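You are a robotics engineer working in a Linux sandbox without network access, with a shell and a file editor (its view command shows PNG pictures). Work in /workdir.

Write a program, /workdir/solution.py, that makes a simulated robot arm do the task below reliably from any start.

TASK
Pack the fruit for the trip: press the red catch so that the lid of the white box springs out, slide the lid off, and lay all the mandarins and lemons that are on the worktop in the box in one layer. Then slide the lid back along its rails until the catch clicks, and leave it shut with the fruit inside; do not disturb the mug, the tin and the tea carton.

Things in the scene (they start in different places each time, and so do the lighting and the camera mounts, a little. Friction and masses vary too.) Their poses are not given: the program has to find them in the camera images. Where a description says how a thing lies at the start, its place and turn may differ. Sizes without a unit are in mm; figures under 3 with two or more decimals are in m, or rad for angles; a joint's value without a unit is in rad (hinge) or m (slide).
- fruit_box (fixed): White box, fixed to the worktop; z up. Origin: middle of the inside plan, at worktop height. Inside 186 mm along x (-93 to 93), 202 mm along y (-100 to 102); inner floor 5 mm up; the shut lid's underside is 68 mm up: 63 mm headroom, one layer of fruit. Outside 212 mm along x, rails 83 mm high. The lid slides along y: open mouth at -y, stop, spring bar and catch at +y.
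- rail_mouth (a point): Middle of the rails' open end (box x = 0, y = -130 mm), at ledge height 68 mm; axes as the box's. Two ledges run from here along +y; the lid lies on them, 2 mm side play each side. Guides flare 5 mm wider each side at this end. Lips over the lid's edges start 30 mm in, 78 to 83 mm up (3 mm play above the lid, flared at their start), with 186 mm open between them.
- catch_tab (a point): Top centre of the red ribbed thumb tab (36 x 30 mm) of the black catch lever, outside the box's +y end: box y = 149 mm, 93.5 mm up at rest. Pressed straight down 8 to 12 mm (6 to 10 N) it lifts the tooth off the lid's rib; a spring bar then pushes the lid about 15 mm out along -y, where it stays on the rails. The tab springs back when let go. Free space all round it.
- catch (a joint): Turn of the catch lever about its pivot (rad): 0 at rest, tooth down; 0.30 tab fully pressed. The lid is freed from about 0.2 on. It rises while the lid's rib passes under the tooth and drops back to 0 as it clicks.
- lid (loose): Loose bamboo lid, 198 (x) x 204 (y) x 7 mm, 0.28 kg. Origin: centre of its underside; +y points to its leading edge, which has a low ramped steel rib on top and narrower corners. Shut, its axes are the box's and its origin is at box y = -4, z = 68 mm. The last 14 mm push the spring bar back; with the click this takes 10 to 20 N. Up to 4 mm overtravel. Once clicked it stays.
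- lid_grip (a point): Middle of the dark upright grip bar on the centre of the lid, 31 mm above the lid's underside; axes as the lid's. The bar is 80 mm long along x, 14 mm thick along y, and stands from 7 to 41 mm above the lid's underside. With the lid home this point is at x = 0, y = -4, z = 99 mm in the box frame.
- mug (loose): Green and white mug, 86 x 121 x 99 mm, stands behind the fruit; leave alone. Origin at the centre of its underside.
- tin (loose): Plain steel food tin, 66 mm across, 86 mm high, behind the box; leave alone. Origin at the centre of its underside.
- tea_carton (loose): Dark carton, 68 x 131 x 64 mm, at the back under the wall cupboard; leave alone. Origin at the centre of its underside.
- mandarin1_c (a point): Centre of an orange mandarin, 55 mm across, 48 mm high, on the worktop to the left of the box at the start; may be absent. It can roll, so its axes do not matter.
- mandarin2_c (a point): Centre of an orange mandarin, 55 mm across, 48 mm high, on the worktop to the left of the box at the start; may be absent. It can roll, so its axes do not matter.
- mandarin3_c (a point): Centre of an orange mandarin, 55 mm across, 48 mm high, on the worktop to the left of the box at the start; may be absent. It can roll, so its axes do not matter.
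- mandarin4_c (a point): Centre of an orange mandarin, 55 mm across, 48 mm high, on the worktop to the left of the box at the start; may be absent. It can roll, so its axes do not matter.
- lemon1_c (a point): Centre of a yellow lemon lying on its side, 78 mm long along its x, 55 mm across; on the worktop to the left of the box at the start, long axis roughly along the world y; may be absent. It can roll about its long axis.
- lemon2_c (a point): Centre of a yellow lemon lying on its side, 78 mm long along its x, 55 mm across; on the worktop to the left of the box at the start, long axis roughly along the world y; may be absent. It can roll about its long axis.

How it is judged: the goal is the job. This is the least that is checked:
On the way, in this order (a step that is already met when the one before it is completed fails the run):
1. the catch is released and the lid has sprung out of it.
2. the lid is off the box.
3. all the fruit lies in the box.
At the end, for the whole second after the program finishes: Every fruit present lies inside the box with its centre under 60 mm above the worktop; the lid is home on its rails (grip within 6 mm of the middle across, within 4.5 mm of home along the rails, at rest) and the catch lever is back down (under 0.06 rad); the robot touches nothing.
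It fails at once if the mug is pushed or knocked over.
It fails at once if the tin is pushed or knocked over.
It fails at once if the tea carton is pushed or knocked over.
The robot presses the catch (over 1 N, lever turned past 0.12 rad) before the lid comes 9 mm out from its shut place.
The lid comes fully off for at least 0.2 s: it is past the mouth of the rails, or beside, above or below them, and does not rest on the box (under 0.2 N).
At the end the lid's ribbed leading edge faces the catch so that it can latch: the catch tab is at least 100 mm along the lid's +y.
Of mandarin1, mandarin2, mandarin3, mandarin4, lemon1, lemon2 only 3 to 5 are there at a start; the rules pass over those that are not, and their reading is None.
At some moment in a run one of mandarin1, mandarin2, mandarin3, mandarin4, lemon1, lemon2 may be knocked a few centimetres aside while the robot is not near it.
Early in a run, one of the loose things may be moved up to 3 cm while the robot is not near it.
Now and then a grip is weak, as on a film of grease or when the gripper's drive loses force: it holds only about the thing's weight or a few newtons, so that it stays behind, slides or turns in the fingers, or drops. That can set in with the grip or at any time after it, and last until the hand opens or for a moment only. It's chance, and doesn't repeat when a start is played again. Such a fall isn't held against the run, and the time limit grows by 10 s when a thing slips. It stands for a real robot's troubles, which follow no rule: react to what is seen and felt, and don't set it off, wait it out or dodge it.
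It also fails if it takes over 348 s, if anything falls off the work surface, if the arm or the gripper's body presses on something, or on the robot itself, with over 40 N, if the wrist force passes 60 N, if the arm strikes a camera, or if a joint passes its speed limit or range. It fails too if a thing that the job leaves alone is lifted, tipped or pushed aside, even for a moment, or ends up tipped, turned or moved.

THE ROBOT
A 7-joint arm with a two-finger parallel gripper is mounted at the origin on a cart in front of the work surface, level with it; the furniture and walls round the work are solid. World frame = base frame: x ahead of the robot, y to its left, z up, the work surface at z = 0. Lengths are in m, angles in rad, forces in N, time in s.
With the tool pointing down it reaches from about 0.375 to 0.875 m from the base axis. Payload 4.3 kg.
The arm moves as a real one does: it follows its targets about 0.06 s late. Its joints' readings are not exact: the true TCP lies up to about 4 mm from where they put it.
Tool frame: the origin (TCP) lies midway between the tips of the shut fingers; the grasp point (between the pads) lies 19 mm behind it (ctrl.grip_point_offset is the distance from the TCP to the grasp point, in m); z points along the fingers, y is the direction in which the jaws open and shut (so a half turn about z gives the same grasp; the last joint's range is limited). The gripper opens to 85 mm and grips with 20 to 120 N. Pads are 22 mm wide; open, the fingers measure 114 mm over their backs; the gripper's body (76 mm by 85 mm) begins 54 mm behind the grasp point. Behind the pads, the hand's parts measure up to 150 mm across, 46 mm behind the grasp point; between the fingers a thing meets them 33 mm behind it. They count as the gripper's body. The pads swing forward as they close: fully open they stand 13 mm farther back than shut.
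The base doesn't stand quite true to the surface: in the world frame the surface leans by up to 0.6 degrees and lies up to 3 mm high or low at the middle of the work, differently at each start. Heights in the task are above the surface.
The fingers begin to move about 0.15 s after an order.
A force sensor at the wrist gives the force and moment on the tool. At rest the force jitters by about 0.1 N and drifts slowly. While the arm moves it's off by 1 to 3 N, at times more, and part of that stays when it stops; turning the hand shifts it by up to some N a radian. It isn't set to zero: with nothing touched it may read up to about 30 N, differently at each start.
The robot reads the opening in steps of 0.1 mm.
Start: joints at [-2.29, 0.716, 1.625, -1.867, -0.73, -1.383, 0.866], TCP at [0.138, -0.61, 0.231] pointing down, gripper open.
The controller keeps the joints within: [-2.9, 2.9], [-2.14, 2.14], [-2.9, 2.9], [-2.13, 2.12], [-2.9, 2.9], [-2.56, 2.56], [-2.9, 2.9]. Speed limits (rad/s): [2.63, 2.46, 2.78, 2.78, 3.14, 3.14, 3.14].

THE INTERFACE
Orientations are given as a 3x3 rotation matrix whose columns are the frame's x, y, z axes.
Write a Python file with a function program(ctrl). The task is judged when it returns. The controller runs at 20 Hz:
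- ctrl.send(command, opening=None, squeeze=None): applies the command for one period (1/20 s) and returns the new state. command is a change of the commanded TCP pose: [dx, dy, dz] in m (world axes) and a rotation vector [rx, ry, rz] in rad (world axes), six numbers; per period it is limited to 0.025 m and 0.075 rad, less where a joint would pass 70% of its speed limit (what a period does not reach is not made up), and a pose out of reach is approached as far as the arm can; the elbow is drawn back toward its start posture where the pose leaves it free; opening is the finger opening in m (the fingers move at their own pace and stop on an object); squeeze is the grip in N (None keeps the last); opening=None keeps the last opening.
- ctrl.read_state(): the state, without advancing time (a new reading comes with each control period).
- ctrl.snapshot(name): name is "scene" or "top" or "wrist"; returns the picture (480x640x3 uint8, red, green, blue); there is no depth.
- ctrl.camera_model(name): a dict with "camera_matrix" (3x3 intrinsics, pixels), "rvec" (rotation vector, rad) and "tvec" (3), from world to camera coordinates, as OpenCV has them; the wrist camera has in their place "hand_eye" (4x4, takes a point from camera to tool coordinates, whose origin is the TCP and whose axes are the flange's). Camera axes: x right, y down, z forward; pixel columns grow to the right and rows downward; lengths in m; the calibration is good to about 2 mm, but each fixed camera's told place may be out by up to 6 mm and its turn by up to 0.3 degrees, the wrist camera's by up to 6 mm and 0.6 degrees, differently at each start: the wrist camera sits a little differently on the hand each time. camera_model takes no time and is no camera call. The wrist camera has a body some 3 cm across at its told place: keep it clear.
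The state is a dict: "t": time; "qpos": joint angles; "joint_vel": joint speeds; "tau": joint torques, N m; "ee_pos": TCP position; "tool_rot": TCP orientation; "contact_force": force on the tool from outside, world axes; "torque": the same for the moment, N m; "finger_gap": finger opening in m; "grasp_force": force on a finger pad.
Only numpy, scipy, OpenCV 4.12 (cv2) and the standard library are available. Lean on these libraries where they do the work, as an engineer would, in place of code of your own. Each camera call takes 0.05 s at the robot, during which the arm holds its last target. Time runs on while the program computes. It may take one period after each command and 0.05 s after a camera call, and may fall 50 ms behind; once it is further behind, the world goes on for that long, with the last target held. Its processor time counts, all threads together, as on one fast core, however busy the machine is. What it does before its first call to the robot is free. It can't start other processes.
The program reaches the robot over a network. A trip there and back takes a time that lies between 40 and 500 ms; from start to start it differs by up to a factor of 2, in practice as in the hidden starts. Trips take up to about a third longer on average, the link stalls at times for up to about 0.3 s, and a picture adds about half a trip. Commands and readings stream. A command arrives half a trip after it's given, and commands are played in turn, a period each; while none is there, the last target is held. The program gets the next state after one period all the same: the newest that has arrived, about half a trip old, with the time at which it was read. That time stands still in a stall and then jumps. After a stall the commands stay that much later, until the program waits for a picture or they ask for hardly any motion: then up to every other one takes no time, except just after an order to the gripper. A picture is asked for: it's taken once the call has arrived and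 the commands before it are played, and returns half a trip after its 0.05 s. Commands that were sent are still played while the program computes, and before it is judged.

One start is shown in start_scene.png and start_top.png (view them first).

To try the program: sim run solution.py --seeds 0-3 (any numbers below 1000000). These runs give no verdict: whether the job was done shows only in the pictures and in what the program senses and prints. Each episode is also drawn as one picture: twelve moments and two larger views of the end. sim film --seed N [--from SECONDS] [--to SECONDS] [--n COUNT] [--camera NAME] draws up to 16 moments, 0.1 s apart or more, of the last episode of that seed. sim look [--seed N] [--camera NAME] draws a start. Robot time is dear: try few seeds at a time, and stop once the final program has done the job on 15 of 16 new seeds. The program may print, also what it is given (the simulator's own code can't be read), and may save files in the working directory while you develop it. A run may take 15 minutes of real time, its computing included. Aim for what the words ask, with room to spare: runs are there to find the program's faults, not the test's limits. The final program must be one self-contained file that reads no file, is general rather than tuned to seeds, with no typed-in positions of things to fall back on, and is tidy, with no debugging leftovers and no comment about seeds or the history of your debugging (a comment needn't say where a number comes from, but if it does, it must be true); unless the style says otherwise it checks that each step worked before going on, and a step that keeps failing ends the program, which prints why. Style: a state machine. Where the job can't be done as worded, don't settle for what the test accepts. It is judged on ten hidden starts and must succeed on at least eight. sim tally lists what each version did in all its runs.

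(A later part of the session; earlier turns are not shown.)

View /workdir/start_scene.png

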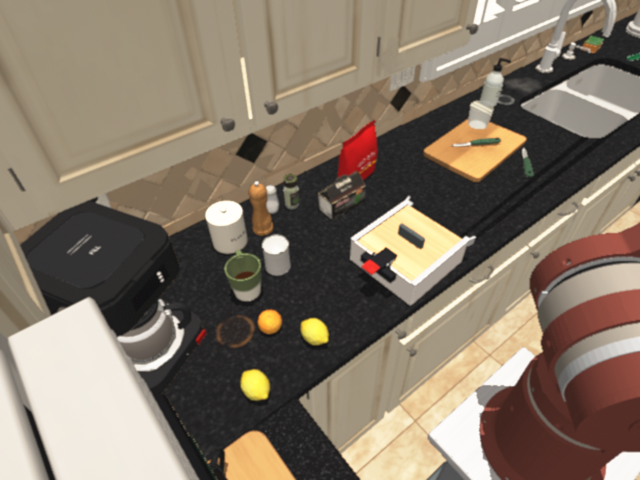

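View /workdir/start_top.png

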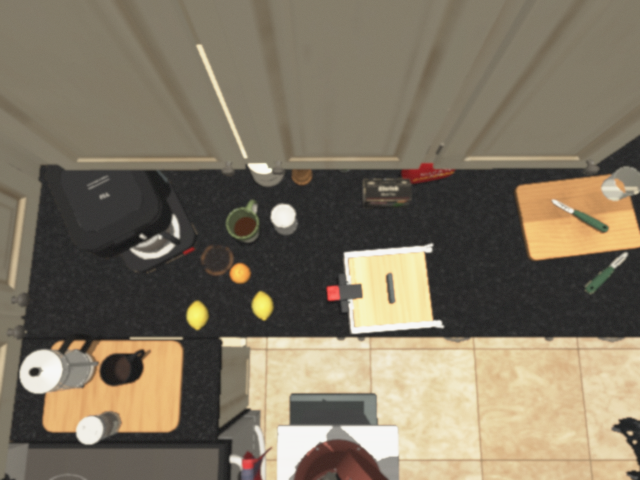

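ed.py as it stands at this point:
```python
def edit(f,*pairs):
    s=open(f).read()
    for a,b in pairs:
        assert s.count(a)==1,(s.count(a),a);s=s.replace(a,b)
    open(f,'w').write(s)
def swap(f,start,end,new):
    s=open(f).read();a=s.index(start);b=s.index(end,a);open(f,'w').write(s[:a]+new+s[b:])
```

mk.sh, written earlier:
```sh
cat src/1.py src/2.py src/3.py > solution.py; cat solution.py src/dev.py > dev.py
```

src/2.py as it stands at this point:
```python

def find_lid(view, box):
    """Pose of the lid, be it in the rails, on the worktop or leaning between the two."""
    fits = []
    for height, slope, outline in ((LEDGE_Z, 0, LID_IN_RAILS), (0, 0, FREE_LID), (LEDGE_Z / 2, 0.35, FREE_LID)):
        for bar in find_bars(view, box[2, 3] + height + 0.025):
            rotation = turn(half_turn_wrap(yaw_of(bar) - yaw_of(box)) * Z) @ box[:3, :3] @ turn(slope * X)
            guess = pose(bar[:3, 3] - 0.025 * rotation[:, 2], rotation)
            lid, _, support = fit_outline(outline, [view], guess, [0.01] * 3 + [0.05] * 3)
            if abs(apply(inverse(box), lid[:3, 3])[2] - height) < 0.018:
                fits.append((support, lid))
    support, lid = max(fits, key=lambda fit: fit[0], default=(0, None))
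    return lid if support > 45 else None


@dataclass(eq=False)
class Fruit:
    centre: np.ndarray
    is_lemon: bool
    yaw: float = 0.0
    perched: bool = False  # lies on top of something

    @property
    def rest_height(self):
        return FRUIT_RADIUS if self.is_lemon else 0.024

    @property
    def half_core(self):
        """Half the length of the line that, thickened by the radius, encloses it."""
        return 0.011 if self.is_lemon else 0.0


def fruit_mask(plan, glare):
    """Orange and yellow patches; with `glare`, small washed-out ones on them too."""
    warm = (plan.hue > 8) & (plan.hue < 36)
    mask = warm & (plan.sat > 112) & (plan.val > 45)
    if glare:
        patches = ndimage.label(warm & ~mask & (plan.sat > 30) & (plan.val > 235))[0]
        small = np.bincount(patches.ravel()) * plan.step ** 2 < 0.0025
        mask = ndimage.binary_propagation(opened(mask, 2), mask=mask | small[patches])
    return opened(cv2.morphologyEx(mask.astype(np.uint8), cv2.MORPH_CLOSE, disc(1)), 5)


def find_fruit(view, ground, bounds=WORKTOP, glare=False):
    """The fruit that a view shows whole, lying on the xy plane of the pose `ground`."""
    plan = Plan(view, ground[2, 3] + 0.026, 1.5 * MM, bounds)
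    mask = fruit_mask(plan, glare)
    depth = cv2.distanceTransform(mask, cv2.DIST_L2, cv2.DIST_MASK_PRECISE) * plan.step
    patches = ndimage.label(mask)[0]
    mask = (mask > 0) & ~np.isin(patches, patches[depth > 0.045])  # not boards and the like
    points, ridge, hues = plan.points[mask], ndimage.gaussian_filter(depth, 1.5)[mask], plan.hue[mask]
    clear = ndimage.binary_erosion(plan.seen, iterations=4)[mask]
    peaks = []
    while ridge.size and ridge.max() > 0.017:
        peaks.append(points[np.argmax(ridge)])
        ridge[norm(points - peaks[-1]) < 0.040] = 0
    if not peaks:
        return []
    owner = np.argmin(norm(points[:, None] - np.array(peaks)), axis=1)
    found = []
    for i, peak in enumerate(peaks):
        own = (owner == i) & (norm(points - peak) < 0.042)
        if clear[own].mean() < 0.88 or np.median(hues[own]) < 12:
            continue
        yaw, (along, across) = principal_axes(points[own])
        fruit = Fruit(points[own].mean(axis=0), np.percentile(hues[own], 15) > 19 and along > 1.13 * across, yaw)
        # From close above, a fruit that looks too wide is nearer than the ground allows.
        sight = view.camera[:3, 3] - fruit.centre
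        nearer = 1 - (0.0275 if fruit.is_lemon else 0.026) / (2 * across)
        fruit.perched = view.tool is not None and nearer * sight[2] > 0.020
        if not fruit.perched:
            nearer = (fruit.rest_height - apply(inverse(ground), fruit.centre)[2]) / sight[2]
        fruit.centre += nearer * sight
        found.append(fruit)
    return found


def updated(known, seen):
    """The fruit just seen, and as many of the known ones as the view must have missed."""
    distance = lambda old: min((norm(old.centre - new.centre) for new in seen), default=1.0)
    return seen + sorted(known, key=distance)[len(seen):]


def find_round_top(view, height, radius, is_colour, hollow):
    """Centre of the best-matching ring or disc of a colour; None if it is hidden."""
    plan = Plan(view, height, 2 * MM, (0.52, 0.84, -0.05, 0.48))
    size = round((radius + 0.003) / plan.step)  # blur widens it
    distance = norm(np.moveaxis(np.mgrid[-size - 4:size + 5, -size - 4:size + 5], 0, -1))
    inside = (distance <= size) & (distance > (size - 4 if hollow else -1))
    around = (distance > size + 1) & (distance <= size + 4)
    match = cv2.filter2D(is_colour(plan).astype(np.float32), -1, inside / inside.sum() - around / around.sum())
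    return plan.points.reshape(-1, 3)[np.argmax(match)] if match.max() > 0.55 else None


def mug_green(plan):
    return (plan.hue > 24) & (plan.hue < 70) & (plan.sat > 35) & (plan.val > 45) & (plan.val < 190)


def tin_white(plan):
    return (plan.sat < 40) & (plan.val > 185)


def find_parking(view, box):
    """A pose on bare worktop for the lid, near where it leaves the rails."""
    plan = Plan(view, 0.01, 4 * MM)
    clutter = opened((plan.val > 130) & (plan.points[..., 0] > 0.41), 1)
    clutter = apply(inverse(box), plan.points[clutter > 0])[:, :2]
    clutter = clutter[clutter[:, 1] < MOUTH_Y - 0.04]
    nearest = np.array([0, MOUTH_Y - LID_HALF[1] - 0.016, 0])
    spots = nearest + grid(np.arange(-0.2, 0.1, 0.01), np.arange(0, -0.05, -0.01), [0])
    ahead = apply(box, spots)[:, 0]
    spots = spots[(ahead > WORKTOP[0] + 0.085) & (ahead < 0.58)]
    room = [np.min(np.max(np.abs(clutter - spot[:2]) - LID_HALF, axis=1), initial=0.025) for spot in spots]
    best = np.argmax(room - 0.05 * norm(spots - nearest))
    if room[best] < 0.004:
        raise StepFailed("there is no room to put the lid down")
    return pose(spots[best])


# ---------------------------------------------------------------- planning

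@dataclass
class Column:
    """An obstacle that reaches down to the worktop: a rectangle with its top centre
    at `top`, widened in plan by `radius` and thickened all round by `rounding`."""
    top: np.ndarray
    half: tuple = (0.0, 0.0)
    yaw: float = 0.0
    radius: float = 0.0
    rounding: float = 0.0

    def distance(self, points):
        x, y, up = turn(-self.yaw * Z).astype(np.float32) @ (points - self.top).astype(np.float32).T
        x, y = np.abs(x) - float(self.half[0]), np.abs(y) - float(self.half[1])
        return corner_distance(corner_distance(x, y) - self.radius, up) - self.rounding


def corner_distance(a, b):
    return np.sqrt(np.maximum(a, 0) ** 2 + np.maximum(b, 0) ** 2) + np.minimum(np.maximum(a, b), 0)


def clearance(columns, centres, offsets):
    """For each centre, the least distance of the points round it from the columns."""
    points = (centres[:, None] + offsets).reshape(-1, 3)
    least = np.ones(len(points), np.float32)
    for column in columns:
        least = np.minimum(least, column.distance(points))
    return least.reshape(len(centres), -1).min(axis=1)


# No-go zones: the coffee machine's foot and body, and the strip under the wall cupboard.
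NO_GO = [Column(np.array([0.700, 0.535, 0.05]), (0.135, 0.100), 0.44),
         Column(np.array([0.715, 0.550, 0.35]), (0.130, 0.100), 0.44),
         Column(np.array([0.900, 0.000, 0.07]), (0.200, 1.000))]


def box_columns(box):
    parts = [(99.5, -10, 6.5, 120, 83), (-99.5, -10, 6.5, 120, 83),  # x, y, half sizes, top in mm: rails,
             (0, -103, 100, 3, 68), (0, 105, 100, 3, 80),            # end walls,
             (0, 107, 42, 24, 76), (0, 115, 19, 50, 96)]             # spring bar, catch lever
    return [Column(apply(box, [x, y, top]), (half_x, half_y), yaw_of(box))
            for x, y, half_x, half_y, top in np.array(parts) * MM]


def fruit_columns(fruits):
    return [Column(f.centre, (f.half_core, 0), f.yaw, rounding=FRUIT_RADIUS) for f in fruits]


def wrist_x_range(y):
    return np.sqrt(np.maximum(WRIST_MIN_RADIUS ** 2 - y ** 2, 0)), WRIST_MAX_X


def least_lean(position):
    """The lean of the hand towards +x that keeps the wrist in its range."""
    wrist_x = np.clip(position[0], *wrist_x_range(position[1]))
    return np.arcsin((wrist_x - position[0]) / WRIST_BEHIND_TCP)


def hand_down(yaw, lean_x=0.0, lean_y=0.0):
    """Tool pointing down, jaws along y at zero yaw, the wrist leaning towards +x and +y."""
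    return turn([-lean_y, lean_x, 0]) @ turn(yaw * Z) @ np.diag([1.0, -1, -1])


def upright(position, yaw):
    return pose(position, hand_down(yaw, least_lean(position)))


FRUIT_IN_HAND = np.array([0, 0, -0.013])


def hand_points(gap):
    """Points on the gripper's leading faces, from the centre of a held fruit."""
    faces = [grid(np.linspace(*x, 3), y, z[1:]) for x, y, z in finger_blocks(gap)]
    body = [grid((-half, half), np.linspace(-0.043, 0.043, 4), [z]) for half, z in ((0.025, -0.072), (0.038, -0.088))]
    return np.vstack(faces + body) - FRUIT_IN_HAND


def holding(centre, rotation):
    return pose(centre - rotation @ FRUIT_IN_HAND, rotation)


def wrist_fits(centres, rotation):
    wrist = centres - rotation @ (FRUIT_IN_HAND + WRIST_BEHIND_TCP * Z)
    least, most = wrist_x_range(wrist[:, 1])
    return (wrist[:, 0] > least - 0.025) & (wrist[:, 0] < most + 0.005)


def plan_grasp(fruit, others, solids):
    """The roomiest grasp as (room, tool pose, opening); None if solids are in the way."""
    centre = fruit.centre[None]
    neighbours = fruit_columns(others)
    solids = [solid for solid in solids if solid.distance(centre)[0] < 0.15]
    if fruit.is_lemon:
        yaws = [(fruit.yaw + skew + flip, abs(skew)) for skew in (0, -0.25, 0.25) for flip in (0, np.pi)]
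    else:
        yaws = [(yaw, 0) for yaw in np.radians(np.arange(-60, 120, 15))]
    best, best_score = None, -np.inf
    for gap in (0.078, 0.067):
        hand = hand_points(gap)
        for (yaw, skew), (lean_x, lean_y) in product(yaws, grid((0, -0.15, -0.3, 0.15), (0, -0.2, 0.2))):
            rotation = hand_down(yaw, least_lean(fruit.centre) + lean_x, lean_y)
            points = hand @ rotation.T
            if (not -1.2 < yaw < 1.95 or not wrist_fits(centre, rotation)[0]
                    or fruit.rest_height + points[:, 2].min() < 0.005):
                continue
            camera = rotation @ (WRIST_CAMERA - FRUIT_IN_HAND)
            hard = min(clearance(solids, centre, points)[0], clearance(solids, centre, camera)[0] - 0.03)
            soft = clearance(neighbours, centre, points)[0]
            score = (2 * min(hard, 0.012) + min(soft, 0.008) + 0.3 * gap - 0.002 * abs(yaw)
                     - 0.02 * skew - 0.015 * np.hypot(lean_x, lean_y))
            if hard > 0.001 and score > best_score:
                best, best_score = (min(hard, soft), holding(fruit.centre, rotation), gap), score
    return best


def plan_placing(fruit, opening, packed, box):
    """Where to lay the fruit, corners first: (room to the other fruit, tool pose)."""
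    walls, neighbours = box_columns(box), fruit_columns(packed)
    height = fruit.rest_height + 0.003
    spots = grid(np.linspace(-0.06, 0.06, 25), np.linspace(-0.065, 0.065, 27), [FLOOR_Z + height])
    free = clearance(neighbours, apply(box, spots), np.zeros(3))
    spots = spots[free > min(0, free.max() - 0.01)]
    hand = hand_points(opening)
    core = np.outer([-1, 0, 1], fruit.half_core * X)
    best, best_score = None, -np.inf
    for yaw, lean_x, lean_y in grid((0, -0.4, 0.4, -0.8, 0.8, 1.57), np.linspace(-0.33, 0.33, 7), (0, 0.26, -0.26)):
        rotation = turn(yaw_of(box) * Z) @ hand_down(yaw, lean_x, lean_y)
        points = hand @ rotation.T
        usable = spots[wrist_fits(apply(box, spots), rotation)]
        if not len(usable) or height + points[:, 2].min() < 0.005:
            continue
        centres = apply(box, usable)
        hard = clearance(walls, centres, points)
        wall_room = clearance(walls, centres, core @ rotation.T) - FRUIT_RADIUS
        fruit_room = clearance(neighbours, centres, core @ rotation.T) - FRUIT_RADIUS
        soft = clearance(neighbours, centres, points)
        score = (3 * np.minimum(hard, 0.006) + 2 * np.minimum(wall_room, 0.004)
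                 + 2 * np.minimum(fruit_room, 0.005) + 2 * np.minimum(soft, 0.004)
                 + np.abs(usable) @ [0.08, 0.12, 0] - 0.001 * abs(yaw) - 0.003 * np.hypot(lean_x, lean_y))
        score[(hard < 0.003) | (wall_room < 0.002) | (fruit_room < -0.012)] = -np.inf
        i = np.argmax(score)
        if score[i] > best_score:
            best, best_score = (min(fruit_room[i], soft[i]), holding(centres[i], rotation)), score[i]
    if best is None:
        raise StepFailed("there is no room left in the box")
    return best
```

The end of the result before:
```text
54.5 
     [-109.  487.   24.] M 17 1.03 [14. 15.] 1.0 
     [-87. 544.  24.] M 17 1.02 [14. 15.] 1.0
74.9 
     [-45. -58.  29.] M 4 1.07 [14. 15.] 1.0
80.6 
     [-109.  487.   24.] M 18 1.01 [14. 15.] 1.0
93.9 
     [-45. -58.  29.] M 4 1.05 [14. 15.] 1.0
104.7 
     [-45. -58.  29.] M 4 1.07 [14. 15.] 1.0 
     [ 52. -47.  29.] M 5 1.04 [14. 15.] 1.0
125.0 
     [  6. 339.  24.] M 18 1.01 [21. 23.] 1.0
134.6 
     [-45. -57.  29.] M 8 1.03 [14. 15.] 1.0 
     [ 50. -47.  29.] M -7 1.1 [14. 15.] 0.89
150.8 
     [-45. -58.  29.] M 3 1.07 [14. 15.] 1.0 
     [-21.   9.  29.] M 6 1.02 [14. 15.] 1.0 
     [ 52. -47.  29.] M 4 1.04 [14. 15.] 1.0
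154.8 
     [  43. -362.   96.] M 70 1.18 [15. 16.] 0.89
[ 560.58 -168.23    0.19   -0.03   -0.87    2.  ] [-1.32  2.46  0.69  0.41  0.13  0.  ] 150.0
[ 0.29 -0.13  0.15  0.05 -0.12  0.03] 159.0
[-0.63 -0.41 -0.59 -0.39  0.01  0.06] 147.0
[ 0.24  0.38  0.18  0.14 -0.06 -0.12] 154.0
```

```bash
cd /workdir; python3 - <<'E'
from ed import *
edit('src/2.py',("(0.0275 if fruit.is_lemon else 0.026) / (2 * across)","FRUIT_RADIUS / (2 * across)"),("nearer * sight[2] > 0.020","nearer * sight[2] > 0.018"),("clear[own].mean() < 0.88","clear[own].mean() < 0.9"))
E
sh mk.sh; time sim run dev.py --seeds 0,4
```

```text
seed 0: ran (188.69 s, 1.86 s of it while the program computed)
  peaks (forces smoothed over 0.04 s; joint_speed as a share of its limit): {'wrist_N': 30.95, 'joint_speed': 0.51}
  printed:
    key 608792
       0.0 s  survey
         fruit [(-190, 433, 28, 'L'), (-96, 405, 24, 'M'), (-88, 303, 24, 'M'), (-114, 506, 24, 'M'), (-186, 297, 24, 'M')]
       0.1 s  calibrate
         fit [ 585.77 -155.54    2.88    0.37   -0.3   -10.96] [-2.09 -1.86  1.46  0.27  0.16  0.05] 170
      10.5 s  press_catch
         feel (0.024, (0.007, 0.007), 1.8) 12.8 [-0.78  1.02  3.22]
         feel (0.0095, (0.01, 0.002), 14) None [-2.49  3.14  3.56]
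      20.1 s  grip_lid
         fit [ -0.99 -22.2   67.57  -0.09  -0.02   0.14]  90
         fit [  0.33 -22.26  67.03  -0.16  -1.03   0.24]  91
         fit [ -2.63 -20.5   57.24   3.98   1.84   0.99]  83
      27.3 s  slide_off
      36.2 s  park_lid
         fit [  -1.25 -245.04   69.09    0.09    0.08    0.26]  76
         fit [  -9.72 -248.02   31.45    0.04   -0.09    0.03]  80
         feel (0.012, (0.0025, 0.0025), 1.8) 4.7 [-5.03  3.18 19.7 ]
      44.6 s  check_box
         fruit []
      47.6 s  choose_fruit
         fruit [(-189, 434, 28, 'L'), (-87, 303, 24, 'M'), (-112, 506, 24, 'M'), (-95, 405, 24, 'M'), (-186, 298, 24, 'M')]
      47.8 s  aim_at_fruit
         fruit [(-190, 433, 27, 'L'), (-96, 404, 24, 'M'), (-115, 505, 24, 'M')]
      51.3 s  pick_fruit
      55.9 s  place_fruit
         place [-50.  -50.   35.5] -0.0 [0.05 0.25] gap 53.2 room 972
         feel (0.012, (0.008, 0.004), 3.0) 10.8 [-1.31  2.53 17.96]
      64.8 s  check_box
         fruit [(-51, -60, 32, 'L')]
      67.5 s  choose_fruit
         fruit [(-87, 303, 24, 'M'), (-112, 506, 24, 'M'), (-95, 405, 24, 'M')]
      67.7 s  aim_at_fruit
         fruit [(-257, 293, 24, 'M')]
              a fruit has moved
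      70.6 s  aim_at_fruit
         fruit [(-259, 293, 24, 'M')]
      72.1 s  pick_fruit
      76.6 s  place_fruit
         fruit [(-51, -60, 32, 'L')]
         place [ 60. -50.  32.] 0.0 [-0.21  0.04] gap 51.5 room 45
         feel (0.012, (0.008, 0.004), 3.0) 7.7 [-0.29 -0.84  3.81]
      87.1 s  check_box
         fruit [(-51, -60, 32, 'L'), (65, -53, 29, 'M')]
      89.5 s  choose_fruit
         fruit [(-87, 303, 24, 'M'), (-95, 405, 24, 'M'), (-112, 506, 24, 'M')]
      89.7 s  aim_at_fruit
         fruit [(-97, 404, 24, 'M'), (-89, 302, 24, 'M')]
      92.8 s  pick_fruit
      97.4 s  place_fruit
         fruit [(-51, -60, 32, 'L'), (65, -52, 29, 'M')]
         place [-60.  40.  32.] -0.0 [-0.05 -0.25] gap 51.2 room 8
         feel (0.012, (0.008, 0.004), 3.0) 10.7 [ 0.36 -0.38 14.17]
     106.8 s  check_box
         fruit [(-51, -60, 32, 'L'), (65, -52, 29, 'M'), (-62, 42, 29, 'M')]
     109.7 s  choose_fruit
         fruit [(-113, 506, 24, 'M'), (-95, 405, 24, 'M')]
     109.9 s  aim_at_fruit
         fruit [(-115, 505, 24, 'M'), (-97, 404, 24, 'M')]
     113.8 s  pick_fruit
     118.7 s  place_fruit
         fruit [(-50, -59, 32, 'L'), (65, -52, 29, 'M'), (-61, 43, 29, 'M')]
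         place [55. 40. 32.] -0.42 [-0.26 -0.21] gap 50.3 room 8
         feel (0.012, (0.008, 0.004), 3.0) 10.5 [-2.87 -0.82 13.29]
     128.9 s  check_box
         fruit [(-50, -59, 32, 'L'), (65, -52, 29, 'M'), (-61, 43, 29, 'M'), (60, 45, 29, 'M')]
     131.5 s  choose_fruit
         fruit [(-112, 506, 24, 'M')]
     131.7 s  aim_at_fruit
         fruit [(-115, 504, 24, 'M')]
     136.2 s  pick_fruit
     141.1 s  place_fruit
         fruit [(-50, -59, 32, 'L'), (66, -52, 29, 'M'), (61, 45, 29, 'M'), (-60, 43, 29, 'M')]
         place [ 15. -20.  32.] 0.0 [-0.11  0.02] gap 52.9 room 5
         feel (0.012, (0.008, 0.004), 3.0) None [ 0.15  0.07 -0.28]
     152.1 s  check_box
         fruit [(-50, -59, 32, 'L'), (65, -52, 29, 'M'), (-61, 43, 29, 'M'), (60, 45, 29, 'M'), (16, -21, 29, 'M')]
     154.4 s  grip_lid
         fit [  -9.24 -248.54    0.09    0.04    0.07    0.  ]  144
         fit [  -9.25 -248.55    0.12    0.1     0.06    0.  ]  144
     163.2 s  offer_lid
         fit [  -0.52 -245.11   73.02    0.07    0.09    0.18]  75
     167.4 s  slide_on
     176.8 s  latch
         fit [-0.62 -4.56 67.84  0.27 -0.07  0.01]  90
         fit [ 0.89 -4.6  67.43  0.21 -1.05  0.07]  97
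         fit [ 0.84 -4.63 67.4   0.23 -1.11  0.09]  96
     187.1 s  finish
    Done: 5 pieces of fruit are in the box and the lid is latched.
seed 4: stopped at 153.14 s: the force at the wrist passed 60 N (153.14 s, 1.2 s of it while the program computed)
  peaks (forces smoothed over 0.04 s; joint_speed as a share of its limit): {'wrist_N': 67.65, 'joint_speed': 0.82}
  printed:
    key 824265
       0.0 s  survey
         fruit [(-99, 312, 28, 'L'), (40, 220, 28, 'L'), (-30, 444, 24, 'M'), (-125, 440, 24, 'M'), (-12, 353, 24, 'M')]
       0.2 s  calibrate
         fit [518.33 -90.83   7.09  -0.13  -0.07  -9.23] [-0.06  4.35 -5.66  0.25 -0.05 -0.  ] 141
      10.7 s  press_catch
         feel (0.024, (0.007, 0.007), 1.8) 15.9 [-1.28  0.65  3.2 ]
         feel (0.0095, (0.01, 0.002), 14) None [ 2.05 -0.59  3.7 ]
      20.3 s  grip_lid
         fit [ -0.67 -22.75  67.62  -0.18   0.12   0.13]  85
         fit [  0.4  -22.82  67.05  -0.27  -0.83   0.23]  92
         fit [  0.43 -22.81  67.12  -0.23  -0.8    0.21]  92
      27.2 s  slide_off
      36.1 s  park_lid
         fit [  -1.35 -245.12   69.      0.01    0.26    0.33]  77
         fit [  10.04 -248.47   31.31    0.01   -0.07    0.03]  77
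         feel (0.012, (0.0025, 0.0025), 1.8) 4.7 [-3.27  4.03 25.06]
      45.3 s  check_box
         fruit []
      48.4 s  choose_fruit
         fruit [(-20, 369, 24, 'M'), (-27, 446, 24, 'M'), (-122, 442, 24, 'M'), (35, 217, 24, 'M')]
      48.9 s  aim_at_fruit
         fruit [(-98, 313, 27, 'L'), (-125, 443, 24, 'M')]
      51.7 s  pick_fruit
      56.3 s  place_fruit
         place [ 50.  -50.   35.5] 0.01 [-0.07  0.27] gap 53.2 room 972
         feel (0.012, (0.008, 0.004), 3.0) 11.0 [ 1.31  0.34 14.29]
      64.7 s  check_box
         fruit [(52, -57, 33, 'L')]
      67.5 s  choose_fruit
         fruit [(-20, 369, 24, 'M'), (-27, 446, 24, 'M'), (-122, 442, 24, 'M')]
      67.8 s  aim_at_fruit
         fruit [(41, 221, 27, 'L')]
      70.7 s  pick_fruit
      75.6 s  place_fruit
         fruit [(53, -57, 33, 'L')]
         place [-50.  -50.   35.5] -0.01 [0.15 0.24] gap 52.6 room 26
         feel (0.012, (0.008, 0.004), 3.0) 11.4 [-2.27  1.73  7.68]
      85.4 s  check_box
         fruit [(52, -57, 33, 'L')]
              a fruit is missing
      87.8 s  search_fruit
         fruit [(-20, 369, 24, 'M'), (-27, 446, 24, 'M'), (-122, 442, 24, 'M'), (-55, -54, 28, 'L'), (52, -57, 28, 'L')]
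      92.3 s  choose_fruit
         fruit [(-20, 369, 24, 'M'), (-27, 446, 24, 'M'), (-122, 442, 24, 'M'), (-55, -54, 28, 'L'), (52, -57, 28, 'L')]
      92.7 s  aim_at_fruit
         fruit [(-124, 442, 24, 'M')]
     104.9 s  pick_fruit
     109.7 s  place_fruit
         fruit [(53, -57, 33, 'L'), (-54, -55, 33, 'L')]
         place [55. 45. 32.] -0.42 [-0.25 -0.22] gap 51.2 room 5
         feel (0.012, (0.008, 0.004), 3.0) 11.2 [-0.6  -1.26  8.85]
     120.5 s  check_box
         fruit [(52, -58, 33, 'L'), (60, 46, 29, 'M')]
              a fruit is missing
     123.5 s  search_fruit
         fruit [(-27, 446, 24, 'M'), (-20, 369, 24, 'M'), (-55, -54, 28, 'L'), (52, -57, 28, 'L'), (61, 46, 24, 'M')]
     127.9 s  choose_fruit
         fruit [(-27, 446, 24, 'M'), (-20, 369, 24, 'M'), (-55, -54, 28, 'L'), (52, -57, 28, 'L'), (61, 46, 24, 'M')]
     128.4 s  aim_at_fruit
         fruit [(-23, 368, 49, 'MP'), (-29, 446, 24, 'M')]
              a fruit has moved
     138.7 s  aim_at_fruit
         fruit [(-29, 446, 24, 'M'), (-28, 366, 24, 'M')]
              a fruit has moved
     140.4 s  aim_at_fruit
         fruit [(-28, 446, 24, 'M'), (-27, 365, 24, 'M')]
     142.3 s  pick_fruit
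     147.1 s  place_fruit
         fruit [(54, -56, 33, 'L'), (61, 47, 29, 'M')]
         place [-60. -50.  32.] -0.01 [0.15 0.24] gap 52.8 room 48
seed 0 drawn, picture: /workdir/pics/film_13_0.png
seed 4 drawn, picture: /workdir/pics/film_13_4.png
2 run

real	9m9.154s
user	0m0.103s
sys	0m0.024s
```

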